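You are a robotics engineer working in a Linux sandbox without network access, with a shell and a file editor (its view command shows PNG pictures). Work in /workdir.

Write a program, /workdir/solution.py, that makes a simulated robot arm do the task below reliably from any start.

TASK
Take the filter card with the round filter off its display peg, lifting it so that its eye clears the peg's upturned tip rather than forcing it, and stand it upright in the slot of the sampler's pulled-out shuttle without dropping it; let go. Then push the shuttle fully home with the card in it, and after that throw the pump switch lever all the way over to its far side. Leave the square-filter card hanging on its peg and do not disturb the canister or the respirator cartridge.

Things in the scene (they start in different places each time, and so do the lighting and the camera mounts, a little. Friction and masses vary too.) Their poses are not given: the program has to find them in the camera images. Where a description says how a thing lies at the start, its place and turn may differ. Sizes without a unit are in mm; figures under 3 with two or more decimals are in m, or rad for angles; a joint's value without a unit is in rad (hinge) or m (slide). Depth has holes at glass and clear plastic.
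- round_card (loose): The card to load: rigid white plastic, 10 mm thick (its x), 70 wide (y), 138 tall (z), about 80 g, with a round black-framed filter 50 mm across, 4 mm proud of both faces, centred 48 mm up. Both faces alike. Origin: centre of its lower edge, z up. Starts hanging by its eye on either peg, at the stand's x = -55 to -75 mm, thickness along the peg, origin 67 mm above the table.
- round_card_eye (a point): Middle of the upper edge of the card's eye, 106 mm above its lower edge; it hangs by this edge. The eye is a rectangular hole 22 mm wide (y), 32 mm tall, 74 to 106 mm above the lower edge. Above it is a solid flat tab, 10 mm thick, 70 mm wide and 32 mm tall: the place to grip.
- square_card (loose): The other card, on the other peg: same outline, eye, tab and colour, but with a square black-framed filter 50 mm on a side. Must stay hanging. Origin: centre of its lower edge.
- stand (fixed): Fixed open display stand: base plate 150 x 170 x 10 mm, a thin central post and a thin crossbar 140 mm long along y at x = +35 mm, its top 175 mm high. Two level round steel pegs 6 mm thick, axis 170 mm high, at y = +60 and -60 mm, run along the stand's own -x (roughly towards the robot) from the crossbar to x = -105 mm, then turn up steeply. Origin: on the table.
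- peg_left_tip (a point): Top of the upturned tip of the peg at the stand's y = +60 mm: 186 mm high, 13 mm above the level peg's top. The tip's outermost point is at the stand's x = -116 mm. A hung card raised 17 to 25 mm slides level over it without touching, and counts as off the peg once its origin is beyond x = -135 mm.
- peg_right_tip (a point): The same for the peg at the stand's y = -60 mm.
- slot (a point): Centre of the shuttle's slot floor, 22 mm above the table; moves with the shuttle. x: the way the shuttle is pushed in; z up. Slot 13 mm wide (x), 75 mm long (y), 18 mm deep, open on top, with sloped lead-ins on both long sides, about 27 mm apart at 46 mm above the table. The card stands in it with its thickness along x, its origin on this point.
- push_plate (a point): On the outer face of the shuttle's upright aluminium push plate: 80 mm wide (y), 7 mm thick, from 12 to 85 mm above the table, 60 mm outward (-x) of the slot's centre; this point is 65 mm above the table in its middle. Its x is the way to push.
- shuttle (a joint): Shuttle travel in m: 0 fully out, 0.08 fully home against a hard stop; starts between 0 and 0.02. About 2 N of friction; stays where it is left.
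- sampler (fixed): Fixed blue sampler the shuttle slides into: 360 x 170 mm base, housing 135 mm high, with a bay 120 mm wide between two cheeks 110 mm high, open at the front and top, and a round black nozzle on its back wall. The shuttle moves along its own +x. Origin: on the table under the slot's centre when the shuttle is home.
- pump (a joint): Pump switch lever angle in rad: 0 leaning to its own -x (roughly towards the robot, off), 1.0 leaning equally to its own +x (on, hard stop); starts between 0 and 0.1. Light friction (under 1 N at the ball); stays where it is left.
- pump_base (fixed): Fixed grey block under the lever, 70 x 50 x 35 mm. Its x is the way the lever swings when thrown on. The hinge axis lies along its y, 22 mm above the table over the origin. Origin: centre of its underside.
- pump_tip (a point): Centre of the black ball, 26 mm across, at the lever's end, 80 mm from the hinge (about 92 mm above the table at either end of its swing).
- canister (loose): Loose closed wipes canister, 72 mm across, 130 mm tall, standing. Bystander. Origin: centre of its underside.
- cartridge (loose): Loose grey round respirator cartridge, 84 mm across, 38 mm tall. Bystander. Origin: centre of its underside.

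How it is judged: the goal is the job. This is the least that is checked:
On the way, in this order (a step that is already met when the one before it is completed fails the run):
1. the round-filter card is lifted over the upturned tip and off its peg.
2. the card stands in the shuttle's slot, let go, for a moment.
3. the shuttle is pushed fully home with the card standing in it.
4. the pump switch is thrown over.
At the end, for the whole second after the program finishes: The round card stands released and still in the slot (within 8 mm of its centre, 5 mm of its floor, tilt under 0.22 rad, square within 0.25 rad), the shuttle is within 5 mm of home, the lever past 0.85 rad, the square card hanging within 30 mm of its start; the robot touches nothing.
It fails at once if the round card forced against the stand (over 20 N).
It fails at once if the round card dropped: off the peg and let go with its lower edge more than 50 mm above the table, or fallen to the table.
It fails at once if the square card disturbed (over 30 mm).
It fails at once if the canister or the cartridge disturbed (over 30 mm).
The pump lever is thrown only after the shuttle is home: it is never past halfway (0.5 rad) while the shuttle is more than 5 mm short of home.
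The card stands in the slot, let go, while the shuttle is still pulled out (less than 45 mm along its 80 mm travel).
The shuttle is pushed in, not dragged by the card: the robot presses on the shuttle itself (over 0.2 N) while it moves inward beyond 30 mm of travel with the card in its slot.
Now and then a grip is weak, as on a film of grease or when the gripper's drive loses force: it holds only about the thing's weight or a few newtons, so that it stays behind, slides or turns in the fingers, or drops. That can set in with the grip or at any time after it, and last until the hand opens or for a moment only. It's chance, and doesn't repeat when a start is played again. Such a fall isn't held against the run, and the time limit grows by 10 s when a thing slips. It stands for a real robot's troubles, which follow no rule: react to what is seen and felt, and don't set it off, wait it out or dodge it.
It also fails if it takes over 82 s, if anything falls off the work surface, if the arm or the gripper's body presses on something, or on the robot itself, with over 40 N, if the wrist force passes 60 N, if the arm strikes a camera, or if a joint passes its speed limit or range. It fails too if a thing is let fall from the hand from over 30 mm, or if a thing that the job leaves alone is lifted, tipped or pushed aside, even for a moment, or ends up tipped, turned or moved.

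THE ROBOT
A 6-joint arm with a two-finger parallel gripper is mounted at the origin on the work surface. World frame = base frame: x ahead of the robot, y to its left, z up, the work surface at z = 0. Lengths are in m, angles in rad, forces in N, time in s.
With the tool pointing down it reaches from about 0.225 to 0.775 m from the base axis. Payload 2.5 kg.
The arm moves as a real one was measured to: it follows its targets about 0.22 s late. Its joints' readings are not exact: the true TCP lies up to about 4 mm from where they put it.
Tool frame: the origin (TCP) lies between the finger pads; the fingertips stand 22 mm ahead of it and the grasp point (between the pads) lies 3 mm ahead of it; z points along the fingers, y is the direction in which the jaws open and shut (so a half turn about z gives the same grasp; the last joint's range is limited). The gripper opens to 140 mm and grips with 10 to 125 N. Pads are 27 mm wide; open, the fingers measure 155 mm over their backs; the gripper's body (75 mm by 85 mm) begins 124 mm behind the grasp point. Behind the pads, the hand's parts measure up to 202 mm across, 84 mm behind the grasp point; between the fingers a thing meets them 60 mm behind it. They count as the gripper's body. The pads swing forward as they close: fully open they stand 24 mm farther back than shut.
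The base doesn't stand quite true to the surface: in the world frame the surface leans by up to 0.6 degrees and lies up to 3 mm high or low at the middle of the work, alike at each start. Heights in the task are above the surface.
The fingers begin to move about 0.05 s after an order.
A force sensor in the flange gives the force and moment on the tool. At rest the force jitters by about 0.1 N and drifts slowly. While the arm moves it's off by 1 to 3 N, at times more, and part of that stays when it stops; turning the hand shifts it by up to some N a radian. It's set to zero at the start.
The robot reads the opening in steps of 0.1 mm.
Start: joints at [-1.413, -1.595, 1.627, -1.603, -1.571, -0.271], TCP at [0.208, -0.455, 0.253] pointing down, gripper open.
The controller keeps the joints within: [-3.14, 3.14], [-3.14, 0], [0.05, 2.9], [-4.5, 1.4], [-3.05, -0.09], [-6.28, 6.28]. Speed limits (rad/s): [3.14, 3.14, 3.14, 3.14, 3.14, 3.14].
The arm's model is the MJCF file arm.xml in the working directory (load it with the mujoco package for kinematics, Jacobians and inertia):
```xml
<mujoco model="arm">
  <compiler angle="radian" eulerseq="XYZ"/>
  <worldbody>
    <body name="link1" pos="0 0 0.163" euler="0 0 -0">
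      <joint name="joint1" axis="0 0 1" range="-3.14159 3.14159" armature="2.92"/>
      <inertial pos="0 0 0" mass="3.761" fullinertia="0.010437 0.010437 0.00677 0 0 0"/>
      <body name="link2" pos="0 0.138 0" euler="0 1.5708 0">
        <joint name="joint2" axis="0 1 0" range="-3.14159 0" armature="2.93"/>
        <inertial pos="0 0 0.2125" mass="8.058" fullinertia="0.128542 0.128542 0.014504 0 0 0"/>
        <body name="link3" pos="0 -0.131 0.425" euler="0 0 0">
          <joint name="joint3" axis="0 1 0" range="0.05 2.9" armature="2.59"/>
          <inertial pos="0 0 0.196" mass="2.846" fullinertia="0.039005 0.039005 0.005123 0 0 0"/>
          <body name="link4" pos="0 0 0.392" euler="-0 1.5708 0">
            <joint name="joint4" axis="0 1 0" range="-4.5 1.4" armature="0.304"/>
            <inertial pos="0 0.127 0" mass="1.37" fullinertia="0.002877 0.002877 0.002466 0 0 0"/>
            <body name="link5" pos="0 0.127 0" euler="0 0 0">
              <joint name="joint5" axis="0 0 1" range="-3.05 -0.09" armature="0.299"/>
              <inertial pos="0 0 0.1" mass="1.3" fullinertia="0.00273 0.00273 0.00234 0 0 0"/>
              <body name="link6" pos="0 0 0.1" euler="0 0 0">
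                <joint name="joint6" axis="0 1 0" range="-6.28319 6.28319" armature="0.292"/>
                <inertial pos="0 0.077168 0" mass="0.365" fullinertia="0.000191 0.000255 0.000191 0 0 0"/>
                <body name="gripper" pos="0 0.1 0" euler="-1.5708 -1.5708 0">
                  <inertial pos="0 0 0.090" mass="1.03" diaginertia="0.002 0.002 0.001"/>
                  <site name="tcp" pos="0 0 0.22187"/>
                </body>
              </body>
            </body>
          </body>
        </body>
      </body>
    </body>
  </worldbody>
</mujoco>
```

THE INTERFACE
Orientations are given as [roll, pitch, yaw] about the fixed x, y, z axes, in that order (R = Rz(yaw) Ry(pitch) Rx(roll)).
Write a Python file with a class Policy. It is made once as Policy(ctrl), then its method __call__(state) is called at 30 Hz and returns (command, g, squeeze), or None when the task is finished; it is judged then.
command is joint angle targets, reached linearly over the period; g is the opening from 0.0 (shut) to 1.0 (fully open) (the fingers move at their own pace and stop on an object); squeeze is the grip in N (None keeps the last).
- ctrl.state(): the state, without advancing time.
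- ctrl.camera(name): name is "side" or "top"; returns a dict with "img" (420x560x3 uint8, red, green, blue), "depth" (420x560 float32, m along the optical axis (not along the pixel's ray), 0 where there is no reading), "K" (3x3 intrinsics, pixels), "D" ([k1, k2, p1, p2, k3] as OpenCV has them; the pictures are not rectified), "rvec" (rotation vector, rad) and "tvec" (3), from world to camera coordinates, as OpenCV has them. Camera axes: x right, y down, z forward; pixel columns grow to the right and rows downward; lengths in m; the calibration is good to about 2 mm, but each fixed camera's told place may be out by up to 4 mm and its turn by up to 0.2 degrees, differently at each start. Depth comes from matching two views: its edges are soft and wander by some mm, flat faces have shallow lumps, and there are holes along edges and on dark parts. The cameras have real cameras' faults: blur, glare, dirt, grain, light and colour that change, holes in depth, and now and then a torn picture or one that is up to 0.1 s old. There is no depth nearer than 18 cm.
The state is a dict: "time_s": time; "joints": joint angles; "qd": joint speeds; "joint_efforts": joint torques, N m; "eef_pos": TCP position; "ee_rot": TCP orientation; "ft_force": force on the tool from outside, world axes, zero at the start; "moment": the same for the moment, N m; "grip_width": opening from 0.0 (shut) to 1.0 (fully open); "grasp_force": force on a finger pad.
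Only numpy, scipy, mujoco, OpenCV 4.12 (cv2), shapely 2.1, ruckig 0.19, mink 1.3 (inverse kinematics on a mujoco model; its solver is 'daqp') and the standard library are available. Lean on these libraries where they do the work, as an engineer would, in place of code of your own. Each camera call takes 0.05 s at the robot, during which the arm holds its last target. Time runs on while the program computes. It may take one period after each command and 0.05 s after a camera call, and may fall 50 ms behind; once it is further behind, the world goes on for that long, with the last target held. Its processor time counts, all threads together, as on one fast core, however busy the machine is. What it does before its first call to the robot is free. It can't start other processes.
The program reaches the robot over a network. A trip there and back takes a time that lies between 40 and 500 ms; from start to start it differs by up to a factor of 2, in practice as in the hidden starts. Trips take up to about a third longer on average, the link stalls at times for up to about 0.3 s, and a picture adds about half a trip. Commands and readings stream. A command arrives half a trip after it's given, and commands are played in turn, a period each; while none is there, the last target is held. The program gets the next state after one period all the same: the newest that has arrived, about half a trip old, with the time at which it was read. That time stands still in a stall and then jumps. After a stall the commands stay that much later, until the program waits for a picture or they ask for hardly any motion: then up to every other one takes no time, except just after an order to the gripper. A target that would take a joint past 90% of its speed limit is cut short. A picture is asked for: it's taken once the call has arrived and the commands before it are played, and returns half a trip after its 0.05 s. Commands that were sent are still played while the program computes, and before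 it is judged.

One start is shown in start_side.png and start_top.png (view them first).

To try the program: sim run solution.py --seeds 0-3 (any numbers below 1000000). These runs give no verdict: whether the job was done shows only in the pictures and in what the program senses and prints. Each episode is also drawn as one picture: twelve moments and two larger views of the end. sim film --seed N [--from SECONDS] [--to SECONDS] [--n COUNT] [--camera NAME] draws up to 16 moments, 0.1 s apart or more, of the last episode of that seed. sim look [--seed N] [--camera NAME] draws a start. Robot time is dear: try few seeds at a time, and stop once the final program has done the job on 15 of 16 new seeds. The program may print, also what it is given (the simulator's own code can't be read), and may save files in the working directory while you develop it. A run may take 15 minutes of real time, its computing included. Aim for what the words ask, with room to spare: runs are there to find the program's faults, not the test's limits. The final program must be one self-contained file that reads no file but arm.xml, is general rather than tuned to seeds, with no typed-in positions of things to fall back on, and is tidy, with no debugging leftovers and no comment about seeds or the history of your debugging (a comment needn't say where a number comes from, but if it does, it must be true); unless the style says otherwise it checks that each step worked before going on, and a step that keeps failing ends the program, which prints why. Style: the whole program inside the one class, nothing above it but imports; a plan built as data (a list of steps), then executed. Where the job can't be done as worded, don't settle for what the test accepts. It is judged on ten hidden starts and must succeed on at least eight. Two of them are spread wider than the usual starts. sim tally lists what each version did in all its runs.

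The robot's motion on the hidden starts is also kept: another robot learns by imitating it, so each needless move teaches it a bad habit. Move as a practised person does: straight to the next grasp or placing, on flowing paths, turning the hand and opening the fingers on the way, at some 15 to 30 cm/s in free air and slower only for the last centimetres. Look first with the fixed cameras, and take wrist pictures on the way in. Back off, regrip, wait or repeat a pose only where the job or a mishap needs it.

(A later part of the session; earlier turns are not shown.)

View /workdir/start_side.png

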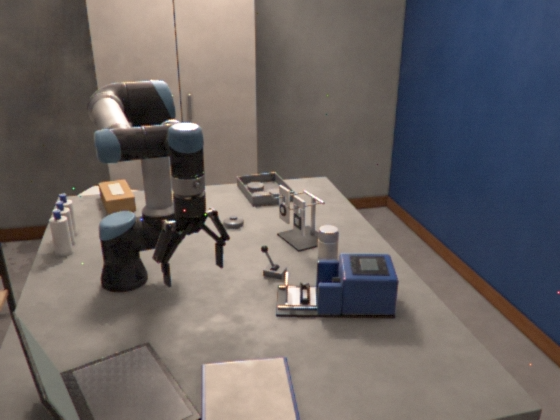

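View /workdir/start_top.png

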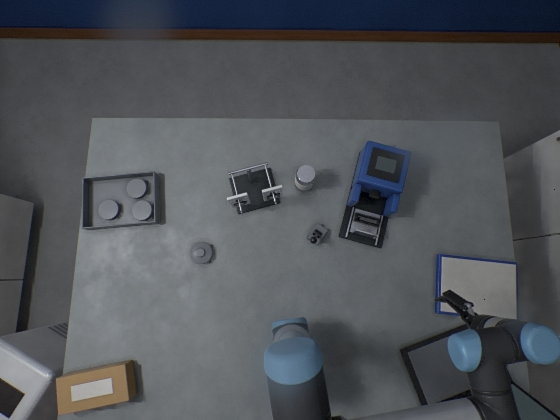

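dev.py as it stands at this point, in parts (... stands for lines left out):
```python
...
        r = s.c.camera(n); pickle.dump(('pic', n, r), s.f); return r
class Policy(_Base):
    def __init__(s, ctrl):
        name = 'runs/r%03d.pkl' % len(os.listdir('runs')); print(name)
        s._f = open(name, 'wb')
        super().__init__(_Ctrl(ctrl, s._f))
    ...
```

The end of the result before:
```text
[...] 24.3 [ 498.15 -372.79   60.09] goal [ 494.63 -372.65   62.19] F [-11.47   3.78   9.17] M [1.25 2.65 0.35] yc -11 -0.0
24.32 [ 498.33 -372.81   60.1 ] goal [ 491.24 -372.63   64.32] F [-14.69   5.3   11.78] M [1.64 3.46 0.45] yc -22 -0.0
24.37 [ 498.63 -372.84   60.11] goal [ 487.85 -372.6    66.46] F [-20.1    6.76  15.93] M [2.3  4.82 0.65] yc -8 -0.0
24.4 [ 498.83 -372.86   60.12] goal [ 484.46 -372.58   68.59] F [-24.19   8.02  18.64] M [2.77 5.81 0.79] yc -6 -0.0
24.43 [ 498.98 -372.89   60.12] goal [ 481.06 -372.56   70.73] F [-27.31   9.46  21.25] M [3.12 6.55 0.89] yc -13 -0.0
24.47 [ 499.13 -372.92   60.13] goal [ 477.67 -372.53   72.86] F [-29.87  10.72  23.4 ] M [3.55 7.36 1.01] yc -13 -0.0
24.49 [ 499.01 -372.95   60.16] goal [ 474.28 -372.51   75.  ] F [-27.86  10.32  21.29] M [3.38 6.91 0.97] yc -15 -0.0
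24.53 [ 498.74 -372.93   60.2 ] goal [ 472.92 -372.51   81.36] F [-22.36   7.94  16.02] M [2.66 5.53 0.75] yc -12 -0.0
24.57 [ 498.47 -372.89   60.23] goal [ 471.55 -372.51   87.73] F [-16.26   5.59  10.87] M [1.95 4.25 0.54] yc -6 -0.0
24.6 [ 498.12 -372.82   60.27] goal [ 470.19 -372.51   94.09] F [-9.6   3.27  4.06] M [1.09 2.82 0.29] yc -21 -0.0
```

```bash
cd /workdir; cat > solution.py <<'E'
import copy
import itertools
from collections import Counter, deque
from types import SimpleNamespace

import cv2
import mink
import mujoco
import numpy as np
from scipy.spatial import cKDTree
from scipy.spatial.transform import Rotation


class Policy:
    """Loads the round-filter card into the sampler, pushes the shuttle home and starts the pump.

    Things are located by ray-casting a model of the scene and fitting it to the pictures.
    Places are in the table's frame (z up from its surface). A pose is [x, y, z, yaw, roll, pitch].
    The hand's pose is that of the point between its shut fingertips; with zero angles it points
    down and its jaws open along x. Steps are generators that yield one command per period and
    return None when they worked, or else the reason why not.
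    """

    # ---- The scene model ----

    AXES = ("x", "y", "z", "yaw", "roll", "pitch")
    JOINTS = """
      <joint name="{0}_x" type="slide" axis="1 0 0"/><joint name="{0}_y" type="slide" axis="0 1 0"/>
      <joint name="{0}_z" type="slide" axis="0 0 1"/><joint name="{0}_yaw" axis="0 0 1"/>
      <joint name="{0}_roll" axis="1 0 0"/><joint name="{0}_pitch" axis="0 1 0"/>"""
    CARD = """
      <geom material="{0}" pos="0 0 .037" size=".005 .035 .037"/>
      <geom material="{0}" pos="0 .023 .09" size=".005 .012 .016"/>
      <geom material="{0}" pos="0 -.023 .09" size=".005 .012 .016"/>
      <geom material="{0}" pos="0 0 .122" size=".005 .035 .016"/>
      <geom material="eye" pos="0 0 .074" size=".0049 .011 .0002"/>"""
    FINGER = """
      <joint name="{0}" type="slide" axis="1 0 0"/>
      <geom material="finger" pos=".004 0 .033" size=".004 .0135 .033"/>
      <geom material="finger" pos=".011 0 .057" size=".004 .0135 .024"/>"""
    MATERIALS = ("round", "square", "frame", "eye", "membrane", "finger", "plate", "steel", "post",
                 "blue", "panel", "display", "deck", "push", "floor", "black", "grey")
    SCENE = f"""
    <mujoco><compiler angle="radian"/><default><geom type="box"/></default>
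    <asset>{"".join(f'<material name="{name}"/>' for name in MATERIALS)}</asset>
    <worldbody><body name="table">{JOINTS.format("table")}
      <geom pos="0 0 -.5" size="2 2 .5"/>
      <body name="round">{JOINTS.format("round")}{CARD.format("round")}
        <geom material="frame" type="cylinder" fromto="-.009 0 .048 .009 0 .048" size=".025"/>
        <geom material="membrane" type="cylinder" fromto="-.0092 0 .048 .0092 0 .048" size=".014"/>
      </body>
      <body name="square">{JOINTS.format("square")}{CARD.format("square")}
        <geom material="frame" pos="0 0 .048" size=".009 .025 .025"/>
        <geom material="membrane" pos="0 0 .048" size=".0092 .014 .014"/>
      </body>
      <body name="hand">{JOINTS.format("hand")}
        <inertial pos="0 0 0" mass="1" diaginertia="1 1 1"/>
        <body>{FINGER.format("front_finger")}</body>
        <body quat="0 0 0 1">{FINGER.format("back_finger")}</body>
      </body>
      <body name="stand">{JOINTS.format("stand")}
        <geom material="plate" pos="-.005 0 .005" size=".075 .085 .005"/>
        <geom material="post" pos=".035 0 .09" size=".006 .006 .08"/>
        <geom material="steel" type="cylinder" fromto=".035 -.07 .17 .035 .07 .17" size=".004"/>
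        <geom material="steel" type="capsule" fromto=".035 .06 .17 -.105 .06 .17" size=".003"/>
        <geom material="steel" type="capsule" fromto=".035 -.06 .17 -.105 -.06 .17" size=".003"/>
        <geom material="steel" type="capsule" fromto="-.105 .06 .17 -.113 .06 .183" size=".003"/>
        <geom material="steel" type="capsule" fromto="-.105 -.06 .17 -.113 -.06 .183" size=".003"/>
      </body>
      <body name="sampler">{JOINTS.format("sampler")}
        <geom material="plate" pos=".024 0 .006" size=".18 .085 .006"/>
        <geom material="blue" pos=".12 0 .0725" size=".08 .082 .0625"/>
        <geom material="blue" pos=".006 .071 .06" size=".035 .011 .05"/>
        <geom material="blue" pos=".006 -.071 .06" size=".035 .011 .05"/>
        <geom material="panel" pos=".125 0 .137" size=".054 .06 .002"/>
        <geom material="display" pos=".124 0 .139" size=".0255 .0355 .0005"/>
        <geom material="black" type="cylinder" fromto=".016 0 .07 .04 0 .07" size=".021"/>
        <geom material="steel" type="cylinder" fromto="-.145 .058 .021 -.033 .058 .021" size=".005"/>
        <geom material="steel" type="cylinder" fromto="-.145 -.058 .021 -.033 -.058 .021" size=".005"/>
        <body name="shuttle" pos="-.08 0 0"><joint name="shuttle" type="slide" axis="1 0 0"/>
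          <geom material="deck" pos="-.0125 0 .017" size=".0475 .05 .005"/>
          <geom material="push" pos="-.0565 0 .0485" size=".0035 .04 .0365"/>
          <geom material="floor" pos="0 0 .022" size=".0065 .0375 .0002"/>
          <geom material="black" pos=".011 0 .031" size=".0045 .046 .009"/>
          <geom material="black" pos="-.011 0 .031" size=".0045 .046 .009"/>
          <geom material="black" pos=".0125 0 .042" size=".003 .044 .004"/>
          <geom material="black" pos="-.0125 0 .042" size=".003 .044 .004"/>
          <geom material="black" pos="0 .0415 .031" size=".0065 .004 .009"/>
          <geom material="black" pos="0 -.0415 .031" size=".0065 .004 .009"/>
        </body>
      </body>
      <body name="pump">{JOINTS.format("pump")}
        <geom material="grey" pos="0 0 .0175" size=".035 .025 .0175"/>
        <geom material="black" type="cylinder" fromto="0 -.016 .024 0 .016 .024" size=".017"/>
        <body name="lever" pos="0 0 .022" euler="0 -.5 0"><joint name="lever" axis="0 1 0"/>
          <geom material="post" type="cylinder" fromto="0 0 0 0 0 .08" size=".005"/>
          <geom material="frame" type="sphere" pos="0 0 .08" size=".013"/>
        </body>
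      </body>
    </body></worldbody></mujoco>"""
    CARDS = ("round", "square")
    OUT_OF_SIGHT = (0, 0, -0.5, 0, 0, 0)
    SUBPIXELS = (np.arange(8)[:, None] * [1, 3] % 8 + 0.5) / 8 - 0.5
    BLUR = {"top": 0.5, "side": 0.75}  # pixels
    LUMINANCE = np.array([0.25, 0.5, 0.25])

    # ---- Sizes (m), forces (N) and speeds (m/s) ----

    HANGING = 0.067       # height of a hung card's lower edge
    LIFT = 0.021          # raises the eye over the peg's tip
    TAB = 0.115           # height of the fingertips on the card
    SLOT_FLOOR = 0.022
    HOVER = 0.068         # height of the card's lower edge while it is lined up with the slot
    OVERHEAD = 0.25       # the fingertips clear everything at this height
    TIP_AHEAD = 0.022     # from the TCP to the fingertips
    SENSOR_BEHIND = 0.344  # from the fingertips to the point that moments are read about
    FINGER_THICKNESS = 0.0075
    FULL_OPENING, TAB_OPENING, EDGE_OPENING = 0.14, 0.04, 0.095
    FIRM, LIGHT = 25.0, 10.0
    FAST, BRISK, CAREFUL, TOUCH = 0.28, 0.16, 0.065, 0.018
    TURN_RATE = 1.1       # rad/s
    PERIOD = 1 / 30
    SMOOTHING = np.hanning(13)[1:-1] / np.hanning(13).sum()
    DOWN = Rotation.from_euler("xyz", [np.pi, 0, -np.pi / 2])
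    MAX_FAILURES = 3

    def __init__(self, ctrl):
        cv2.setNumThreads(1)
        self.ctrl = ctrl
        self.model = mujoco.MjModel.from_xml_string(self.SCENE)
        self.data = mujoco.MjData(self.model)
        # The ray caster culls by these boxes, and clips things that are seen from straight above.
        self.extents = self.model.geom_aabb[:, 3:].copy()
        self.model.geom_aabb[:, 3:] = 10
        self.arm = mink.Configuration(mujoco.MjModel.from_xml_path("arm.xml"))
        self.task = mink.FrameTask("tcp", "site", position_cost=1.0, orientation_cost=1.0)
        self.limits = [mink.ConfigurationLimit(self.arm.model)]
        self.cameras = {}
        self.opening, self.squeeze = self.FULL_OPENING, self.FIRM
        self.state = ctrl.state()
        self.arm.update(self.state["joints"])

        def step(name, act, recover=None):
            return SimpleNamespace(name=name, act=act, recover=recover)

        self.plan = [
            step("survey", self._survey),
            step("grip", self._grip, recover=self._find_card),
            step("lift", self._lift, recover=self._rehang),
            step("draw off", self._draw_off, recover=self._find_card),
            step("carry", self._carry, recover=self._find_card),
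            step("seat", self._seat, recover=self._raise_card),
            step("let go", self._let_go, recover=self._find_card),
            step("push home", self._push_home, recover=self._find_shuttle),
            step("throw lever", self._throw_lever, recover=self._find_lever),
        ]
        self.commands = self._execute()

    def __call__(self, state):
        self.state = state
        return next(self.commands, None)

    def _execute(self):
        """Runs the plan. A failed step's recovery names the step to go on with."""
        names = [step.name for step in self.plan]
        failures = Counter()
        index = 0
        while index < len(self.plan):
            step = self.plan[index]
            reason = yield from step.act()
            if reason is None:
                index += 1
                continue
            print(f"{self.state['time_s']:.1f} s: '{step.name}' failed: {reason}")
            failures[step.name] += 1
            if failures[step.name] > self.MAX_FAILURES:
                print(f"Stopping: '{step.name}' keeps failing.")
                return
            resume = (yield from step.recover()) if step.recover else step.name
            if resume is None:
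                print("Stopping: the card cannot be found.")
                return
            index = names.index(resume)
        print(f"{self.state['time_s']:.1f} s: card loaded, shuttle home, pump on.")

    # ---- The steps ----

    def _survey(self):
        """Locates everything from where the arm starts, out of the cameras' way."""
        self.cameras.clear()
        top, side = self._look("top", 3), self._look("side", 3)
        self._put("hand", self.OUT_OF_SIGHT)
        missing = self._rough_places(top)
        if missing:
            return f"the {missing} is not seen"
        self._fit([top], ["sampler"], self._loose("sampler") | {"shuttle": 0.01})
        self._fit([top], ["stand", *self.CARDS], self._loose("stand", *self.CARDS))
        self._fit([top], ["pump", "lever"], self._loose("pump") | {"pump_yaw": 0.3, "lever": 0.1})
        for card in self.CARDS:
            x, y, _ = self._local("stand", self._pose(card)[:3])
            if abs(x + 0.065) > 0.03 or abs(abs(y) - 0.06) > 0.01:
                return "the cards are not seen on the pegs"
            self._put(card, self._at("stand", x, np.sign(y) * 0.06, self.HANGING))

        told = side.camera
        side.camera = self.cameras["side"] = self._aligned(side, ["sampler"])
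        side.camera = self.stand_camera = self._aligned(side, ["stand", *self.CARDS])
        self._tell_cards_apart(top, side)

        # Each camera's told place is a little out, so the table's frame is set between the two.
        slope_x, slope_y, height = (top.camera.plane + told.plane) / 2
        self.lean = Rotation.from_rotvec([slope_y, -slope_x, 0])
        self.origin = np.r_[(told.place - self.cameras["side"].place)[:2] / 3, height]
        self.first_view = top
        self.lookout = self.goal = self._hand()
        self.trail = deque([self.goal] * len(self.SMOOTHING), len(self.SMOOTHING))
        self.grasp = self._tab_grasp()
        self.on_peg = True
        yield self._tick()

    def _grip(self):
        grasp = self.grasp
        self.opening, self.squeeze = grasp.opening, grasp.squeeze
        near = self._ahead(grasp.pose, -0.04)
        if np.linalg.norm((self.goal - grasp.pose)[:3]) > 0.04:
            yield from self._glide(self._raised(near, self.OVERHEAD), self.FAST)
            yield from self._glide(near, self.BRISK)
        if grasp.feel_table:
            yield from self._glide(self._ahead(grasp.pose, -0.008), self.CAREFUL)
            yield from self._settle()
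            if (yield from self._reach(self.goal - [0, 0, 0.018, 0, 0, 0], 0.012, self._pressed([0, 0, -1], 3))):
                swing = self._swing(grasp.opening) - self._swing(grasp.width)
                self.goal = self._ahead(self.goal, -swing) + [0, 0, 0.001, 0, 0, 0]
        else:
            yield from self._glide(grasp.pose, 2 * self.CAREFUL)
        yield from self._settle(0.002)
        self.opening = 0.0
        yield from self._wait(1.2, lambda: self.state["grasp_force"] > 5)
        yield from self._wait(0.1)
        if abs(self._width() - grasp.width) > 0.004:
            return f"the fingers stopped {self._width() * 1000:.0f} mm apart"
        self._note_hold(self.goal)

    def _lift(self):
        """Raises a hung card for the peg's tip; any other card goes up clear of everything."""
        if not self.on_peg:
            yield from self._glide(self._raised(self.goal, self.goal[2] + 0.02), self.CAREFUL)
            yield from self._glide(self._raised(self.goal, self.OVERHEAD + 0.08), self.FAST, self._lost)
            return None
        yield from self._glide(self._raised(self.goal, self.goal[2] + self.LIFT), self.CAREFUL)
        yield from self._settle()
        view = self._look("side")
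        view.camera = self.stand_camera
        self.rise = 0.0 if self._lost() else self._measure_rise(view)
        if self.rise < self.LIFT - 0.007:
            return f"the card rose only {self.rise * 1000:.0f} mm"

    def _draw_off(self):
        if not self.on_peg:
            return None
        x, y, z = self._local("stand", self.goal[:3])
        moment = self.state["moment"]

        def snagged():
            return np.linalg.norm(self.state["moment"] - moment) > 0.5 or self._lost()

        if (yield from self._glide(self._at("stand", -0.145, y, z), self.CAREFUL, snagged)):
            if self._lost():
                return "the card slipped out"
            self._halt()
            yield from self._glide(self._at("stand", x, y, z), self.CAREFUL)
            yield from self._settle()
            return "the card caught on the peg"
        yield from self._glide(self._at("stand", -0.16, y, z + 0.045), self.BRISK)
        # Round the other card and the pegs' tips on the way to the sampler's side.
        side = np.sign(self._local("stand", self._pose("sampler")[:3])[1])
        yield from self._glide(self._at("stand", -0.16, side * 0.13, z + 0.06), self.FAST, self._lost)

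    def _carry(self):
        for height, speed in ((0.135, self.FAST), (self.HOVER, self.BRISK)):
            target = self._over_slot(height)
            if not self.on_peg and height > self.HOVER:
                target = self._raised(target, self.goal[2])
            if (yield from self._glide(target, speed, self._lost)):
                break
        else:
            yield from self._settle()
        if self._lost():
            return "the card slipped out"

    def _seat(self):
        """Lines the card up by sight and lowers it to the slot's floor by touch."""
        self._measure_hold()
        if self.grasp.width < 0.02:
            self.squeeze = self.LIGHT  # so that the card gives way in the fingers if it is stopped
        aside = 0.0
        yield from self._glide(self._over_slot(0.051), self.CAREFUL)
        for _ in range(3):
            force, moment = self.state["ft_force"], self.state["moment"]
            pressed = self._pressed([0, 0, -1], 7)
            stopped = yield from self._reach(self._over_slot(self.SLOT_FLOOR - 0.007, aside), self.TOUCH,
                                             lambda: pressed() or self._lost())
            if self._lost():
                return "the card slipped out"
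            if not stopped:
                self._measure_hold()
            edge = self._held_card()[:3]
            if edge[2] < self.SLOT_FLOOR + 0.009:
                return None
            if not stopped:
                return "the card slid up in the fingers"
            # A corner is on one of the slot's end walls: the moment about the lower edge tells which.
            lever = self._ahead(self.goal, -self.SENSOR_BEHIND)[:3] - edge
            along = self._turn(self._pose("sampler")).apply([1, 0, 0])
            twist = 0.0
            for _ in range(8):
                twist += along @ (self.state["moment"] - moment + np.cross(lever, self.state["ft_force"] - force))
                yield self._tick()
            aside -= np.sign(twist) * 0.003
            yield from self._glide(self._raised(self.goal, self.goal[2] + 0.004), self.CAREFUL)
            yield from self._glide(self._over_slot(edge[2] + 0.004, aside), self.TOUCH)
            yield from self._settle()
        return "the card does not go into the slot"

    def _let_go(self):
        """Releases the card, swings over to the push plate and sees from there that it stands."""
        self.opening, self.squeeze = self.grasp.opening, self.LIGHT
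        yield from self._wait(0.1)
        yield from self._glide(self._ahead(self.goal, -0.04), self.BRISK)
        yield from self._go_behind_plate()
        views = [self._look("top"), self._look("side")]
        self._put("hand", self.OUT_OF_SIGHT)
        if not self._card_stands(views):
            return "the card does not stand in the slot"

    def _push_home(self):
        yield from self._go_behind_plate()
        miss = yield from self._press("sampler", [self._pushing("sampler", -0.06, 0.065, -0.3)])
        if abs(miss) > 0.01:
            return "the shuttle's stop was not felt where it should be"
        self._set(shuttle=0.08)

    def _throw_lever(self):
        """Follows the ball along its arc, the hand leaning less as the ball comes over."""
        def behind_ball(angle):
            lean = 0.3 * (angle - 1)
            return self._pushing("pump", 0.08 * np.sin(angle - 0.5) - 0.013, 0.012 + 0.08 * np.cos(angle - 0.5), lean)

        start = self._pushing("pump", -0.066, 0.082, -0.3)
        back = self._ahead(self.goal, -0.055)
        yield from self._glide(back, self.BRISK)
        yield from self._glide(self._raised(start, 0.135), self.FAST)
        yield from self._glide(start, self.BRISK)
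        miss = yield from self._press("pump", [behind_ball(angle) for angle in np.linspace(0, 1, 6)])
        yield from self._glide(self._pushing("pump", -0.01, 0.135, 0), self.BRISK)
        yield from self._settle(0.005)
        if abs(miss) > 0.01:
            return "the lever's stop was not felt where it should be"

    # ---- Recoveries ----

    def _rehang(self):
        """Sets a card that stayed behind back down on its peg, to grip it afresh."""
        yield from self._glide(self._raised(self.goal, self.goal[2] - max(self.rise - 0.004, 0)), self.CAREFUL)
        yield from self._settle()
        self.opening = self.grasp.opening
        yield from self._wait(0.3)
        return "grip"

    def _raise_card(self):
        if self._lost():
            return (yield from self._find_card())
        yield from self._glide(self._over_slot(self.HOVER), self.CAREFUL)
        yield from self._settle()
        return "seat"

    def _find_card(self):
        """Finds the card wherever it has ended up, and picks a grasp for it."""
        top, side = yield from self._stand_back()
        self._fit([top], ["shuttle"], {"shuttle": 0.005})
        points, before = self._cloud(top), self._cloud(self.first_view)
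        hung = self._local("stand", points)
        peg = -self._local("stand", self._pose("square")[:3])[1]
        tab = (abs(hung - [-0.04, peg, 0.203]) < [0.085, 0.03, 0.012]).all(2)
        self.on_peg = tab.sum() > 15
        if self.on_peg:
            self._put("round", self._at("stand", np.median(hung[tab][:, 0]), peg, self.HANGING))
            self._fit([top], ["round"], {"round_x": 0.01, "round_y": 0.01})
            self.grasp = self._tab_grasp()
            return "grip"
        if self._card_stands([top, side]):
            return "push home"
        risen = (points[..., 2] - before[..., 2] > 0.006) & self._work_area(points, 0.15)
        risen = cv2.morphologyEx(risen.astype(np.uint8), cv2.MORPH_OPEN, np.ones((3, 3), np.uint8))
        blobs = self._blobs(points, risen)
        if not blobs or len(blobs[0]) < 60:
            return None
        self._fit_fallen_card([top, side], blobs[0])
        self.grasp = self._fallen_grasp(points)
        return "grip" if self.grasp else None

    def _find_shuttle(self):
        top, _ = yield from self._stand_back()
        self._set(shuttle=self._plate_travel(self._cloud(top)))
        self._put("round", self._at("shuttle", 0, 0, self.SLOT_FLOOR))
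        self._fit([top], ["shuttle", "round"], {"shuttle": 0.01} | self._loose("round"))
        return "throw lever" if self._get("shuttle")[0] > 0.078 else "push home"

    def _find_lever(self):
        top, side = yield from self._stand_back()
        self._best([top, side], ["pump"], [{"lever": angle} for angle in np.linspace(0, 1, 11)], margin=15)
        self._fit([top], ["pump", "lever"], self._loose("pump") | {"lever": 0.1})
        return "throw lever"

    def _stand_back(self):
        """Takes the arm out of the cameras' way and returns what they see."""
        self._halt()
        self.opening = max(self._width(), self.grasp.opening)
        yield from self._wait(0.2)
        yield from self._glide(self._ahead(self.goal, -0.04), self.BRISK)
        yield from self._glide(self._raised(self.goal, self.OVERHEAD), self.FAST)
        yield from self._glide(self._raised(self.lookout, self.OVERHEAD), self.FAST)
        yield from self._settle(0.005)
        self._put("hand", self.OUT_OF_SIGHT)
        return self._look("top", 3), self._look("side", 2)

    # ---- Pushing ----

    def _pushing(self, body, x, z, lean):
        """The hand's pose with the back of its leading fingertip at (x, 0, z) of a body."""
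        reach = self.TAB_OPENING / 2 + self.FINGER_THICKNESS
        return self._at(body, x - reach * np.cos(lean), 0, z + reach * np.sin(lean)) + [0, 0, 0, 0, 0, lean]

    def _go_behind_plate(self):
        travel, = self._get("shuttle")
        plate = travel - 0.14
        start = self._pushing("sampler", plate - 0.016, 0.065, -0.3)
        if np.linalg.norm((self.goal - start)[:3]) < 0.02:
            return
        yield from self._glide(self._pushing("sampler", plate + 0.025, 0.175, -0.15), self.FAST)
        self.opening = self.TAB_OPENING
        yield from self._glide(self._pushing("sampler", plate - 0.018, 0.115, -0.3), self.FAST)
        yield from self._glide(start, self.BRISK)
        yield from self._settle(0.01)

    def _press(self, body, path):
        """Pushes along a path that ends at a stop; returns how far beyond its end the stop was felt."""
        forward = self._turn(self._pose(body)).apply([1, 0, 0])
        shift = np.r_[forward, 0, 0, 0]
        pressed, end = self._pressed(forward, 7), path[-1]
        stopped = False
        for pose in [*path[:-1], end - 0.01 * shift]:
            stopped = stopped or (yield from self._glide(pose, self.CAREFUL, pressed))
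        stopped = stopped or (yield from self._reach(end + 0.011 * shift, 0.01, pressed))
        self._halt()
        return (self.goal - end) @ shift if stopped else np.inf

    # ---- Grasps ----

    def _tab_grasp(self):
        return SimpleNamespace(pose=self._at("round", 0, 0, self.TAB), opening=self.TAB_OPENING,
                               width=0.0095, squeeze=self.FIRM, feel_table=False)

    def _fallen_grasp(self, points):
        """The handiest grasp that the arm can reach and that keeps the hand clear of other things.

        A card that lies down is taken by its two long edges with the hand aslant, so that the hand
        is no more than aslant the other way once the card is upright.
        """
        card = self._turn(self._pose("round"))
        on_card = (abs(self._local("round", points) - [0, 0, 0.069]) < [0.02, 0.042, 0.076]).all(2)
        obstacles = points[(points[..., 2] > 0.02) & ~on_card & self._work_area(points, 0.1)]
        tree = cKDTree(obstacles[:, :2])
        grasps = []
        for spin in (0, np.pi):
            grasp = self._tab_grasp()
            grasp.pose = self._join(grasp.pose[:3], card * Rotation.from_euler("z", spin))
            grasps.append(grasp)
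        for slant, height, spin in itertools.product((0.8, -0.8, 1.1, -1.1), (0.115, 0.09, 0.065), (1, -1)):
            turn = card * Rotation.from_euler("YZ", [slant, spin * np.pi / 2])
            pose = self._ahead(self._join(self._at("round", 0, 0, height)[:3], turn), self._swing(0.07))
            low = pose[2] < 0.025
            grasps.append(SimpleNamespace(pose=pose if low else self._ahead(pose, 0.012), opening=self.EDGE_OPENING,
                                          width=0.0695, squeeze=2 * self.FIRM, feel_table=low))

        def overlaps(grasp):
            outline = self._hand_outline(grasp)
            around = tree.query_ball_point(outline[:, :2], 0.008)
            return sum(obstacles[near, 2].max() > z for near, z in zip(around, outline[:, 2]) if near)

        grasps = [grasp for grasp in grasps if self._turn(grasp.pose).apply([0, 0, 1])[2] > 0.6]
        grasps.sort(key=lambda grasp: (overlaps(grasp), abs(grasp.pose[3] - self.goal[3]) > np.pi / 2))
        return next((grasp for grasp in grasps if self._reachable(grasp.pose)), None)

    def _hand_outline(self, grasp):
        """Points on the fingers, their links and the gripper's body."""
        half = grasp.opening / 2
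        outline = []
        for back in np.arange(0.01, 0.24, 0.01):
            inner = np.interp(back, [0.07, 0.09], [half, 0])
            outer = np.interp(back, [0.03, 0.04, 0.11, 0.15, 0.17], [half + 0.008, half + 0.016, half + 0.035, 0.07, 0.045])
            thick = np.interp(back, [0.07, 0.13, 0.145], [0.0135, 0.02, 0.04])
            outline += itertools.product(np.outer([-1, 1], np.linspace(inner, outer, 4)).ravel(), (-thick, 0, thick), [back])
        return grasp.pose[:3] + self._turn(grasp.pose).apply(outline)

    def _note_hold(self, hand):
        """Records the modelled card's place in a hand at the given pose."""
        card, inverse = self._pose("round"), self._turn(hand).inv()
        self.hold = inverse.apply((card - hand)[:3]), inverse * self._turn(card)

    def _held_card(self):
        turn = self._turn(self.goal)
        return self._join(self.goal[:3] + turn.apply(self.hold[0]), turn * self.hold[1])

    def _over_slot(self, height, aside=0.0):
        """The hand's pose that holds the card upright over the slot, its lower edge at a height."""
        slot = self._at("shuttle", 0, aside, height)
        poses = []
        for spin in (0, np.pi):
            turn = self._turn(slot) * Rotation.from_euler("z", spin) * self.hold[1].inv()
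            poses.append(self._join(slot[:3] - turn.apply(self.hold[0]), turn))

        def awkwardness(pose):
            over_housing = (self._turn(slot).inv() * self._turn(pose)).apply([0, 0, 1])[0] > 0.4
            return over_housing, abs(pose[3] - self.goal[3])

        return min(poses, key=awkwardness)

    def _swing(self, opening):
        """How far back the pads stand from where they are when shut."""
        return 0.024 * (opening / self.FULL_OPENING) ** 2.4

    # ---- Poses ----

    @staticmethod
    def _turn(pose):
        return Rotation.from_euler("ZXY", pose[3:])

    def _join(self, point, turn):
        """A pose whose yaw is within half a turn of the hand's goal."""
        pose = np.r_[point, turn.as_euler("ZXY")]
        pose[3] -= 2 * np.pi * round((pose[3] - self.goal[3]) / (2 * np.pi))
        return pose

    def _ahead(self, pose, distance):
        return np.r_[pose[:3] + self._turn(pose).apply([0, 0, -distance]), pose[3:]]

    @staticmethod
    def _raised(pose, height):
        return np.r_[pose[:2], height, pose[3:]]

    def _get(self, *joints):
        return np.array([self.data.joint(name).qpos[0] for name in joints])

    def _set(self, **joints):
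        for name, value in joints.items():
            self.data.joint(name).qpos[0] = value
        mujoco.mj_kinematics(self.model, self.data)

    def _joints(self, body, values):
        return {f"{body}_{axis}": value for axis, value in zip(self.AXES, values)}

    def _put(self, body, pose):
        self._set(**self._joints(body, pose))

    def _at(self, body, *point):
        """The pose of a point of a body, turned as the body is."""
        frame = self.data.body(body)
        turn = frame.xmat.reshape(3, 3)
        return np.r_[frame.xpos + turn @ point, Rotation.from_matrix(turn).as_euler("ZXY")]

    def _pose(self, body):
        return self._at(body, 0, 0, 0)

    def _local(self, body, points):
        frame = self.data.body(body)
        return (points - frame.xpos) @ frame.xmat.reshape(3, 3)

    # ---- Moving and feeling ----

    def _hand(self):
        turn = self.lean.inv() * Rotation.from_euler("xyz", self.state["ee_rot"])
        tips = self.lean.inv().apply(self.state["eef_pos"] - self.origin) + turn.apply([0, 0, self.TIP_AHEAD])
        return np.r_[tips, (turn * self.DOWN.inv()).as_euler("ZXY")]

    def _width(self):
        return self.state["grip_width"] * self.FULL_OPENING

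    def _lost(self):
        return self._width() < self.grasp.width / 2

    def _pressed(self, direction, limit):
        """A test for the hand pressing in a direction by `limit` more than it does now."""
        zero = self.state["ft_force"]
        return lambda: (zero - self.state["ft_force"]) @ direction > limit

    def _solve(self, arm, pose):
        turn = self.lean * self._turn(pose) * self.DOWN
        tcp = self.origin + self.lean.apply(pose[:3]) - turn.apply([0, 0, self.TIP_AHEAD])
        self.task.set_target(mink.SE3.from_rotation_and_translation(mink.SO3.from_matrix(turn.as_matrix()), tcp))
        for _ in range(2):
            arm.integrate_inplace(mink.solve_ik(arm, [self.task], 1.0, "daqp", 1e-5, limits=self.limits), 1.0)

    def _reachable(self, pose):
        arm = mink.Configuration(self.arm.model, self.arm.q)
        overhead = self._raised(pose, self.OVERHEAD + 0.08)
        for waypoint in [*np.linspace(self.goal, overhead, 12), *np.linspace(overhead, pose, 4)]:
            self._solve(arm, waypoint)
            if np.linalg.norm(self.task.compute_error(arm)) > 0.005 or not 0.3 < arm.q[2] < 2.65:
                return False
        return True

    def _tick(self):
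        """One command. The goal is averaged over its last few values, which rounds the path's corners."""
        self.trail.append(self.goal)
        self._solve(self.arm, self.SMOOTHING @ np.array(self.trail))
        return self.arm.q, self.opening / self.FULL_OPENING, self.squeeze

    def _glide(self, pose, speed, until=None):
        """Moves the goal straight to a pose; returns True if `until` ends the move early."""
        start = self.goal
        seconds = max(np.linalg.norm((pose - start)[:3]) / speed, np.linalg.norm((pose - start)[3:]) / self.TURN_RATE)
        for goal in np.linspace(start, pose, max(round(seconds / self.PERIOD), 1) + 1)[1:]:
            if until and speed <= self.CAREFUL:
                # Near a contact the goal waits for the arm, which a stalled link leaves behind.
                yield from self._wait(0.5, lambda: until() or self._lag() < 0.65 * speed + 0.002)
            if until and until():
                return True
            self.goal = goal
            yield self._tick()
        return False

    def _reach(self, pose, speed, until):
        """Moves to a pose, or halts where `until` comes true; returns whether it did."""
        if not (yield from self._glide(pose, speed, until)):
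            yield from self._wait(1.5, lambda: until() or self._lag() < 0.001)
        if until():
            self._halt()
            return True
        return False

    def _lag(self):
        return np.linalg.norm((self._hand() - self.goal)[:3])

    def _wait(self, seconds, until=None):
        for _ in range(round(seconds / self.PERIOD)):
            if until and until():
                return
            yield self._tick()

    def _settle(self, tolerance=0.001):
        yield from self._wait(len(self.SMOOTHING) * self.PERIOD)
        yield from self._wait(1.5, lambda: self._lag() < tolerance)

    def _halt(self):
        """Stops where the hand was last known to be."""
        self.goal = np.r_[self._hand()[:3], self.goal[3:]]
        self.trail.extend([self.goal] * len(self.SMOOTHING))

    # ---- Pictures ----

    def _look(self, name, count=1):
        """The mean of a few pictures."""
        shots = [self.ctrl.camera(name) for _ in range(count)]
        self.state = self.ctrl.state()
        depths = np.array([shot["depth"] for shot in shots])
        depth = depths.sum(0) / np.maximum((depths > 0).sum(0), 1)
        image = cv2.GaussianBlur(np.mean([shot["img"] for shot in shots], 0, np.float32), (0, 0), 0.35)
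        if name not in self.cameras:
            self.cameras[name] = self._levelled(shots[0], depth)
        return SimpleNamespace(name=name, camera=self.cameras[name], image=image, depth=depth)

    @staticmethod
    def _levelled(shot, depth):
        """A camera's rays, and its pose over the table's plane as it sees it."""
        pixels = np.indices(depth.shape, np.float32)[::-1].reshape(2, -1).T
        rays = cv2.undistortPoints(pixels[:, None], shot["K"], shot["D"]).reshape(*depth.shape, 2)
        rays = np.dstack([rays, np.ones(depth.shape)])
        turn = cv2.Rodrigues(shot["rvec"])[0].T
        place = -turn @ shot["tvec"]
        points = ((rays * depth[..., None])[::2, ::2] @ turn.T + place).reshape(-1, 3)
        points = points[(abs(points - [0.55, 0, 0]) < [0.3, 0.5, 0.025]).all(1)]
        basis = np.c_[points[:, :2], np.ones(len(points))]
        flat = np.ones(len(points), bool)
        for band in (0.01, 0.006, 0.005, 0.005):
            plane = np.linalg.lstsq(basis[flat], points[flat, 2], rcond=None)[0]
            flat = abs(points[:, 2] - basis @ plane) < band
        lean = Rotation.from_rotvec([plane[1], -plane[0], 0]).as_matrix()
        return SimpleNamespace(K=shot["K"], D=shot["D"], rays=rays, plane=plane,
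                               turn=lean.T @ turn, place=lean.T @ (place - [0, 0, plane[2]]))

    def _aligned(self, view, bodies):
        """The view's camera, shifted so that it sees some bodies where the model has them."""
        shift = self._joints("table", (0.01, 0.01, 0.003))
        self._fit([view], bodies, shift, rough=3)
        camera = copy.copy(view.camera)
        camera.place = camera.place - self._get(*shift)
        self._put("table", np.zeros(6))
        return camera

    @staticmethod
    def _cloud(view):
        points = (view.camera.rays * view.depth[..., None]) @ view.camera.turn.T + view.camera.place
        points[view.depth == 0] = np.nan
        return points

    def _work_area(self, points, nearest):
        """Which points are in front of the robot, and not on it."""
        x, y, z = points.transpose(2, 0, 1)
        hand = self.state["eef_pos"]
        return (x > nearest) & (x < 1.0) & (abs(y) < 0.65) & (z < 0.23) & (np.hypot(x - hand[0], y - hand[1]) > 0.14)

    @staticmethod
    def _blobs(points, mask):
        """The points of a mask's main connected parts, largest first."""
        _, labels, stats, _ = cv2.connectedComponentsWithStats(mask.astype(np.uint8))
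        areas = stats[1:, cv2.CC_STAT_AREA]
        return [points[labels == 1 + i] for i in np.argsort(-areas)[:6] if areas[i] >= 8]

    # ---- Finding things ----

    def _rough_places(self, top):
        """Places each thing by its telltale heights; returns the name of one that is missing."""
        points = self._cloud(top)
        free = self._work_area(points, 0.25)
        if not self._rough_sampler(points, free):
            return "sampler"
        free &= (abs(self._local("sampler", points)[..., :2] - [0.024, 0]) > [0.185, 0.09]).any(2)
        if not self._rough_stand(points, free):
            return "stand"
        free &= (abs(self._local("stand", points)[..., :2] - [-0.02, 0]) > [0.105, 0.1]).any(2)
        return None if self._rough_pump(points, free) else "pump"

    def _rough_sampler(self, points, free):
        """By the housing's top, and the side of it that has the cheeks."""
        tops = self._blobs(points, free & (abs(points[..., 2] - 0.137) < 0.012))
        if not tops:
            return False
        (x, y), _, degrees = cv2.minAreaRect(tops[0][:, :2].astype(np.float32))
        cheeks = points[free & (abs(points[..., 2] - 0.105) < 0.01)]

        def place(yaw):
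            self._put("sampler", (x - 0.12 * np.cos(yaw), y - 0.12 * np.sin(yaw), 0, yaw))
            return (abs(abs(self._local("sampler", cheeks)[:, :2]) - [0, 0.07]) < [0.03, 0.012]).all(1).sum()

        support = place(max(np.radians(degrees + np.arange(-180, 180, 90)), key=place))
        self._set(shuttle=self._plate_travel(points))
        return support > 20

    def _plate_travel(self, points):
        local = self._local("sampler", points)
        plate = local[(abs(local - [-0.1, 0, 0.075]) < [0.055, 0.035, 0.02]).all(2)]
        return np.percentile(plate[:, 0], 30) + 0.1375 if len(plate) else 0.01

    def _rough_stand(self, points, free):
        """By the two cards' tabs and the crossbar behind them."""
        tabs = self._blobs(points, free & (abs(points[..., 2] - 0.203) < 0.012))[:2]
        if len(tabs) < 2:
            return False
        middles = np.array([tab[:, :2].mean(0) for tab in tabs])
        spread = np.vstack([tab[:, :2] - middle for tab, middle in zip(tabs, middles)])
        along = np.linalg.svd(spread, full_matrices=False)[2][1]
        bars = points[free & (abs(points[..., 2] - 0.16) < 0.02)][:, :2] - middles.mean(0)
        bars = bars[np.linalg.norm(bars, axis=1) < 0.15]
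        along = max(along, -along, key=lambda way: (bars @ way > 0.07).sum())
        crossbar = bars[bars @ along > 0.07] @ along
        if len(crossbar) < 10:
            return False
        yaw = np.arctan2(along[1], along[0])
        self._put("stand", (*(middles.mean(0) + along * (np.median(crossbar) - 0.035)), 0, yaw))
        for card, middle in zip(self.CARDS, middles):
            self._put(card, (*middle, self.HANGING, yaw))
        return True

    def _rough_pump(self, points, free):
        """By the ball, which has the block beside and below it."""
        height = points[..., 2]
        tall = cv2.dilate((height > 0.118).astype(np.uint8), np.ones((5, 5), np.uint8)) > 0
        low = points[free & (abs(height - 0.035) < 0.007)][:, :2]
        balls = [blob[:, :2].mean(0) for blob in self._blobs(points, free & ~tall & (height > 0.08))]
        pairs = [(ball, low[np.linalg.norm(low - ball, axis=1) < 0.085]) for ball in balls]
        ball, block = max(pairs, key=lambda pair: len(pair[1]), default=(None, []))
        if len(block) < 30:
            return False
        way = np.median(block, axis=0) - ball
        self._put("pump", (*(ball + 0.036 * way / np.linalg.norm(way)), 0, np.arctan2(way[1], way[0])))
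        self._set(lever=0.05)
        return True

    def _tell_cards_apart(self, top, side):
        """Hangs the modelled cards whichever way round explains the filters' frames better."""
        poses = [self._pose(card) for card in self.CARDS]
        play = {}
        for card in self.CARDS:
            play |= self._joints(card, (0.001, 0.001, 0.001, 0.01))
        evidence = 0.0
        for view in (top, side):
            window = self._window(view, self.CARDS, 3)
            errors, frames = [], []
            for order in (self.CARDS, self.CARDS[::-1]):
                for card, pose in zip(order, poses):
                    self._put(card, pose)
                self._fit([view], self.CARDS, play, rough=0, fine=3)
                render = self._render(view, window)
                errors.append(self._detail_error(view, window, render))
                frames.append(render.terms[..., render.materials == self.MATERIALS.index("frame"), 0].sum(2))
            near = cv2.dilate(np.maximum(*frames), np.ones((3, 3), np.uint8)) > 0.05
            evidence += np.log(np.mean(errors[1][near] ** 2) / np.mean(errors[0][near] ** 2))
        self.evidence = evidence
        for card, pose in zip(self.CARDS if evidence > 0 else self.CARDS[::-1], poses):
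            self._put(card, pose)

    def _show_hand(self):
        half = self._width() / 2
        self._set(front_finger=half, back_finger=half)
        self._put("hand", self._ahead(self.goal, -self._swing(2 * half)))

    def _measure_rise(self, view):
        """How far the gripped card has come up from where it hung."""
        hung = self._pose("round")
        self._show_hand()
        self._put("round", self._held_card())
        self._fit([view], ["round"], self._joints("hand", (0.004, 0.002, 0.002)) | {"round_x": 0.004}, rough=0, fine=4)
        heights = self.HANGING + np.arange(0, self.LIFT + 0.004, 0.003)
        self._best([view], ["round"], [{"round_z": z} for z in heights], margin=8)
        rise = self._pose("round")[2] - self.HANGING
        self._put("round", hung)
        return rise

    def _measure_hold(self):
        """Sees how the card sits in the hand, over the slot: it may have slid or turned in the fingers."""
        views = [self._look("top"), self._look("side")]
        self._show_hand()
        card, jaws = self._held_card(), self._turn(self.goal).apply([1, 0, 0])
        self._put("round", card)
        guesses = []
        for slide, angle in itertools.product((0, -0.008, -0.016, 0.01, 0.02), (0, 0.1, -0.1, 0.25, -0.25)):
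            turn = Rotation.from_rotvec(angle * jaws)
            point = self.goal[:3] + turn.apply((card - self.goal)[:3] + [0, 0, slide])
            guesses.append(self._joints("round", self._join(point, turn * self._turn(card))))
        slipped = self._best(views, ["round"], guesses, margin=8) > 0 or not self.on_peg
        play = self._joints("round", (0.005, 0.005, 0.005)) | self._joints("hand", (0.004, 0.004, 0.004))
        if slipped:
            play["round_roll" if self.grasp.width < 0.02 else "round_pitch"] = 0.05
        self._fit(views, ["round"], play, rough=0, fine=8)
        self._note_hold(self.goal)

    def _card_stands(self, views):
        """Whether the card is seen standing in the slot."""
        self._put("round", self._at("shuttle", 0, 0, self.SLOT_FLOOR))
        play = self._joints("round", (0.005, 0.005, 0.005, 0.01, 0.05, 0.1)) | {"shuttle": 0.005}
        self._fit(views, ["round", "shuttle"], play, fine=3)
        foot, head = (self._local("shuttle", self._at("round", 0, 0, z)[:3]) for z in (0, 0.138))
        upright = (abs(foot - [0, 0, self.SLOT_FLOOR]) < 0.008).all() and np.hypot(*head[:2]) < 0.03
        return upright and self._support(views, "round") > 0.5

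    def _fit_fallen_card(self, views, blob):
        """Fits the card to a patch of points, either end of which may be its tab."""
        middle = blob.mean(0)
        along, _, normal = np.linalg.svd(blob - middle, full_matrices=False)[2]
        normal *= np.sign(normal[2])
        guesses = []
        for up in (along, -along):
            turn = Rotation.from_matrix(np.c_[normal, np.cross(up, normal), up])
            self._put("round", self._join(middle - 0.005 * normal - 0.069 * up, turn))
            play = self._joints("round", (0.01, 0.01, 0.01, 0.1, 0.1, 0.1))
            self._fit(views, ["round"], play, rough=5)
            guesses.append(dict(zip(play, self._get(*play))))
        self._best(views, ["round"], guesses, margin=8)

    # ---- Fitting the model to pictures ----

    def _loose(self, *bodies):
        spreads = {"x": 0.01, "y": 0.01, "yaw": 0.1}
        return {f"{body}_{axis}": spread for body in bodies for axis, spread in spreads.items()}

    def _window(self, view, bodies, margin=5):
        """The part of a picture that holds some bodies."""
        signs = np.array(list(itertools.product((-1, 1), repeat=3)))
        geoms = np.flatnonzero(np.isin(self.model.geom_bodyid, [self.model.body(body).id for body in bodies]))
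        corners = np.vstack([(signs * self.extents[geom]) @ self.data.geom_xmat[geom].reshape(3, 3).T
                             + self.data.geom_xpos[geom] for geom in geoms])
        camera = view.camera
        local = (corners - camera.place) @ camera.turn
        pixels = cv2.projectPoints(local, np.zeros(3), np.zeros(3), camera.K, camera.D)[0][:, 0, ::-1]
        low = np.clip(pixels.min(0) - margin, 0, np.array(view.depth.shape) - 5).astype(int)
        high = np.maximum(pixels.max(0) + margin + 1, low + 5).astype(int)
        return np.s_[low[0]:high[0], low[1]:high[1]]

    def _render(self, view, window):
        """Ray-casts the model. Per pixel and material, `terms` has the cover and the mean normal."""
        camera, samples = view.camera, len(self.SUBPIXELS)
        centres = camera.rays[window]
        shape = centres.shape[:2]
        offsets = np.c_[self.SUBPIXELS / camera.K[0, 0], np.zeros(samples)]
        rays = (centres[:, :, None] + offsets).reshape(-1, 3) @ camera.turn.T
        count = len(rays)
        geoms, depth, normals = np.empty(count, np.int32), np.empty(count), np.empty(3 * count)
        mujoco.mj_multiRay(self.model, self.data, camera.place, rays.ravel(), None, True, -1,
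                           geoms, depth, normals, count, 10.0)
        material = self.model.geom_matid[geoms]
        hit = np.flatnonzero(material >= 0)
        materials, column = np.unique(np.r_[material[hit], 0], return_inverse=True)
        cell = hit // samples * len(materials) + column[:-1]
        terms = np.stack([np.bincount(cell, weight, count // samples * len(materials))
                          for weight in (None, *normals.reshape(-1, 3)[hit].T)], 1)
        terms = cv2.GaussianBlur(terms.reshape(*shape, -1).astype(np.float32) / samples, (0, 0), self.BLUR[view.name])
        terms = terms.reshape(*shape, -1, 4)

        # An edge moves with the nearer of the two surfaces that meet at it.
        nearest = depth.reshape(-1, samples).argmin(1) + np.arange(0, count, samples)
        around = np.lib.stride_tricks.sliding_window_view(np.pad(nearest.reshape(shape), 1, "edge"), (3, 3))
        around = around.reshape(-1, 9)
        nearest = around[np.arange(len(around)), depth[around].argmin(1)]

        # Whatever stands well in front of the model is the arm, which hides it.
        modelled = cv2.GaussianBlur(depth.reshape(*shape, samples).mean(2), (0, 0), 1.0)
        seen, patch = view.depth[window], np.ones((5, 5), np.uint8)
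        hidden = (seen > 0) & (seen < cv2.erode(modelled, patch) - 0.15)
        return SimpleNamespace(terms=terms, materials=materials, cover=terms[..., 0].sum(2), depth=modelled,
                               shown=cv2.dilate(hidden.astype(np.uint8), patch) == 0,
                               body=self.model.geom_bodyid[geoms[nearest]],
                               point=camera.place + rays[nearest] * depth[nearest, None])

    @staticmethod
    def _shade(view, window, render):
        """Colours a render like the picture: materials by least squares, the background from nearby."""
        image = view.image[window]
        bare = (render.cover < 0.02).astype(np.float32)[..., None]
        known = np.dstack([image * bare, bare])
        spread = cv2.GaussianBlur(known, (0, 0), 1.5) + 1e-3 * cv2.GaussianBlur(known, (0, 0), 5)
        background = spread[..., :3] / (spread[..., 3:] + 1e-12) * (1 - render.cover[..., None])
        terms = render.terms.reshape(render.cover.size, -1)
        shown = terms * render.shown.reshape(-1, 1)
        ridge = np.diag(np.tile([1e-3, 0.1, 0.1, 0.1], len(render.materials)))
        colours = np.linalg.solve(shown.T @ terms + ridge, shown.T @ (image - background).reshape(-1, 3))
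        return background + (terms @ colours).reshape(image.shape)

    def _detail_error(self, view, window, render):
        """The error in brightness, without its slow part, which shadows and glare make."""
        error = (self._shade(view, window, render) - view.image[window]) @ self.LUMINANCE * render.shown
        return error - cv2.GaussianBlur(error, (0, 0), 1.5)

    def _flow(self, view, render, name):
        """How each pixel's point moves with a joint: right and down in pixels, and in depth."""
        camera, joint = view.camera, self.model.joint(name)
        moved = np.zeros(self.model.nbody, bool)
        for body in range(1, self.model.nbody):
            moved[body] = body == joint.bodyid[0] or moved[self.model.body_parentid[body]]
        motion = self.data.xaxis[joint.id]
        if joint.type[0] == mujoco.mjtJoint.mjJNT_HINGE:
            motion = np.cross(motion, render.point - self.data.xanchor[joint.id])
        motion = (motion * moved[render.body, None]) @ camera.turn
        local = (render.point - camera.place) @ camera.turn
        flow = camera.K[0, 0] * (motion[:, :2] - local[:, :2] / local[:, 2:] * motion[:, 2:]) / local[:, 2:]
        return np.c_[flow, motion[:, 2]]

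    def _fit(self, views, bodies, spreads, rough=2, fine=6):
        """Robust Gauss-Newton on the joints in `spreads`, which says how far each may be out.

        The rough rounds use depth alone; the fine ones rely on colour, whose edges are truer.
        """
        joints, spread = list(spreads), np.array(list(spreads.values()))
        start = self._get(*joints)
        windows = [self._window(view, bodies) for view in views]
        for in_colour in [False] * rough + [True] * fine:
            hessian = np.diag(spread ** -2.0)
            gradient = (start - self._get(*joints)) / spread ** 2
            for view, window in zip(views, windows):
                render = self._render(view, window)
                use = (render.cover > 0.03) & render.shown
                if not use.any():
                    continue
                right, down, away = np.array([self._flow(view, render, joint) for joint in joints]).transpose(2, 0, 1)
                depth = view.depth[window]
                channels = [(render.depth, depth, away, 0.05 if in_colour else 0.012, use & (depth > 0))]
                if in_colour:
                    shaded, image = self._shade(view, window, render), view.image[window]
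                    noise = 4 + 4 * np.median(abs(shaded - image)[use])
                    channels += [(shaded[..., c], image[..., c], 0, noise, use) for c in range(3)]
                for modelled, seen, change, noise, mask in channels:
                    slope_down, slope_right = np.gradient(modelled)
                    jacobian = (change - right * slope_right.ravel() - down * slope_down.ravel())[:, mask.ravel()] / noise
                    error = (seen - modelled)[mask] / noise
                    weighted = jacobian / (1 + error ** 2 / 2)
                    hessian += weighted @ jacobian.T
                    gradient += weighted @ error
            step = np.linalg.solve(hessian, gradient)
            self._set(**dict(zip(joints, self._get(*joints) + step)))
            if in_colour and (abs(step) < 0.01 * spread).all():
                break

    def _best(self, views, bodies, guesses, margin):
        """Sets the model to the guess that is most like the pictures, and returns its index."""
        windows = [self._window(view, bodies, margin) for view in views]
        misfits = np.zeros(len(guesses))
        for index, guess in enumerate(guesses):
            self._set(**guess)
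            for view, window in zip(views, windows):
                render, depth = self._render(view, window), view.depth[window]
                colour = self._detail_error(view, window, render) / (0.15 * view.image[window].std() + 1)
                distance = (depth - render.depth) * (depth > 0) / 0.025
                misfits[index] += sum((error ** 2 / (1 + error ** 2)).sum() for error in (colour, distance))
        self.misfits = misfits
        self._set(**guesses[misfits.argmin()])
        return misfits.argmin()

    def _support(self, views, card):
        """The share of the modelled card's pixels whose depth is as the model has it."""
        agree = []
        for view in views:
            window = self._window(view, [card])
            render, depth = self._render(view, window), view.depth[window]
            cover = render.terms[..., render.materials == self.MATERIALS.index(card), 0].sum(2)
            agree += list(abs(depth - render.depth)[(cover > 0.7) & render.shown & (depth > 0)] < 0.025)
        return np.mean(agree) if agree else 0.0
E
cat > logger.txt <<'E'

_Base = Policy
import pickle, os, time
np.set_printoptions(precision=1, suppress=True, linewidth=200)
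class _Ctrl:
    def __init__(s, c, f): s.c, s.f = c, f
    def state(s): return s.c.state()
    def camera(s, n):
        r = s.c.camera(n); pickle.dump(('pic', n, r), s.f); return r
class Logged(_Base):
    def __init__(s, ctrl):
        k = len(os.listdir('runs'))
        while True:
            try: s._f = open('runs/r%03d.pkl' % k, 'xb'); break
            except FileExistsError: k += 1
        print('run', k)
        super().__init__(_Ctrl(ctrl, s._f))
        s.now = ''
        for st in s.plan: st.act = s.wrap(st.name, st.act)
    def wrap(s, name, act):
        def f():
            s.now = name; s.peak = 0
            r = yield from act()
            extra = ''
            if name == 'survey' and r is None: extra = f'ev {s.evidence:.2f} shuttle {s._get("shuttle")*1e3} origin {s.origin*1e3}'
            if name == 'lift' and s.on_peg: extra = f'rise {s.rise*1e3:.0f} {s.misfits-s.misfits.min()}'
            if name == 'seat': extra = f'edge {s._local("shuttle", s._held_card()[:3])*1e3}'
            if name == 'let go': extra = f'foot {s._local("shuttle", s._pose("round")[:3])*1e3} shuttle {s._get("shuttle")*1e3}'
            print(f'{s.state["time_s"]:.1f} {name} peak {s.peak:.0f} w {s._width()*1e3:.1f} {extra}')
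            return r
        return f
    def _measure_hold(s):
        a = s._held_card(); super()._measure_hold(); b = s._held_card()
        print('  hold', (s._local('shuttle', b[:3]) - s._local('shuttle', a[:3]))*1e3, np.degrees(b[3:]-a[3:]), 'best', s.misfits.argmin(), s.misfits[0]-s.misfits[1:].min())
    def _support(s, v, c):
        r = super()._support(v, c); print('  support %.2f' % r); return r
    def _press(s, b, p):
        r = yield from super()._press(b, p); print('  miss %.1f' % (r*1e3), 'w %.1f' % (s._width()*1e3)); return r
    def __call__(s, st):
        t = time.process_time(); pickle.dump(('st', st), s._f)
        s.peak = max(getattr(s, 'peak', 0), np.linalg.norm(st['ft_force']))
        r = super().__call__(st)
        if hasattr(s, 'origin'): pickle.dump(('cmd', r, np.copy(s.goal), time.process_time() - t, s.data.qpos.copy(), s.origin.copy(), s.lean.as_rotvec(), s.now), s._f)
        s._f.flush()
        return r
Policy = Logged
E
cat > probe.txt <<'E'
class Policy(Logged):
    def _let_go(s):
        g = s.goal + [0,0,.005,0,0,0]; yield from s._glide(g, .03); yield from s._settle(); s.squeeze = 25
        y = s._turn(s._pose('sampler')).apply([0,1,0]); x = s._turn(s._pose('sampler')).apply([1,0,0]); out = []; m = s.state['moment']
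        for sg in (1,-1):
            yield from s._reach(g + np.r_[y*sg*.007,0,0,0], .006, lambda: -(s.state['moment']-m)@x*sg > .2)
            out.append((s.goal-g)[:3]@y*1e3)
        print('  walls', np.array(out), 'card y off centre %.1f' % -np.mean(out))
        yield from s._glide(g - [0,0,.003,0,0,0] + np.r_[y*np.mean(out)/1e3,0,0,0], .02); yield from s._settle()
        return (yield from super()._let_go())
E
cat > t7.py <<'E'
from t1 import Fake,load,np,time
from solution import Policy
import glob,cv2
from scipy.spatial import cKDTree
from types import SimpleNamespace as NS
for k in range(len(glob.glob('data/g*'))):
    p=Policy(Fake(load(k)));t=time.process_time();p(p.state);t=time.process_time()-t
    P=p._cloud(p.first_view);ok=p._work_area(P,.2)&(P[...,2]>.02)
    ok&=~(abs(p._local('pump',P)-[0,0,.05])<[.06,.035,.065]).all(2)
    tr=cKDTree(P[ok]);o=[]
    for x,z,l in((-.066,.135,-.3),(-.066,.082,-.3),(-.013,.092,-.15),(.03,.082,0)):
        d,i=tr.query(p._hand_outline(NS(pose=p._pushing('pump',x,z,l),opening=.04)));o.append(d.min()*1e3)
    print(k,round(t,2),round(p.evidence,2),p._local('stand',p._pose('round')[:3])[:2]*1e3,p._get('shuttle')*1e3,'clear',np.round(o),np.degrees(p._get('pump_yaw')))
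E
OPENBLAS_NUM_THREADS=1 python t7.py
```

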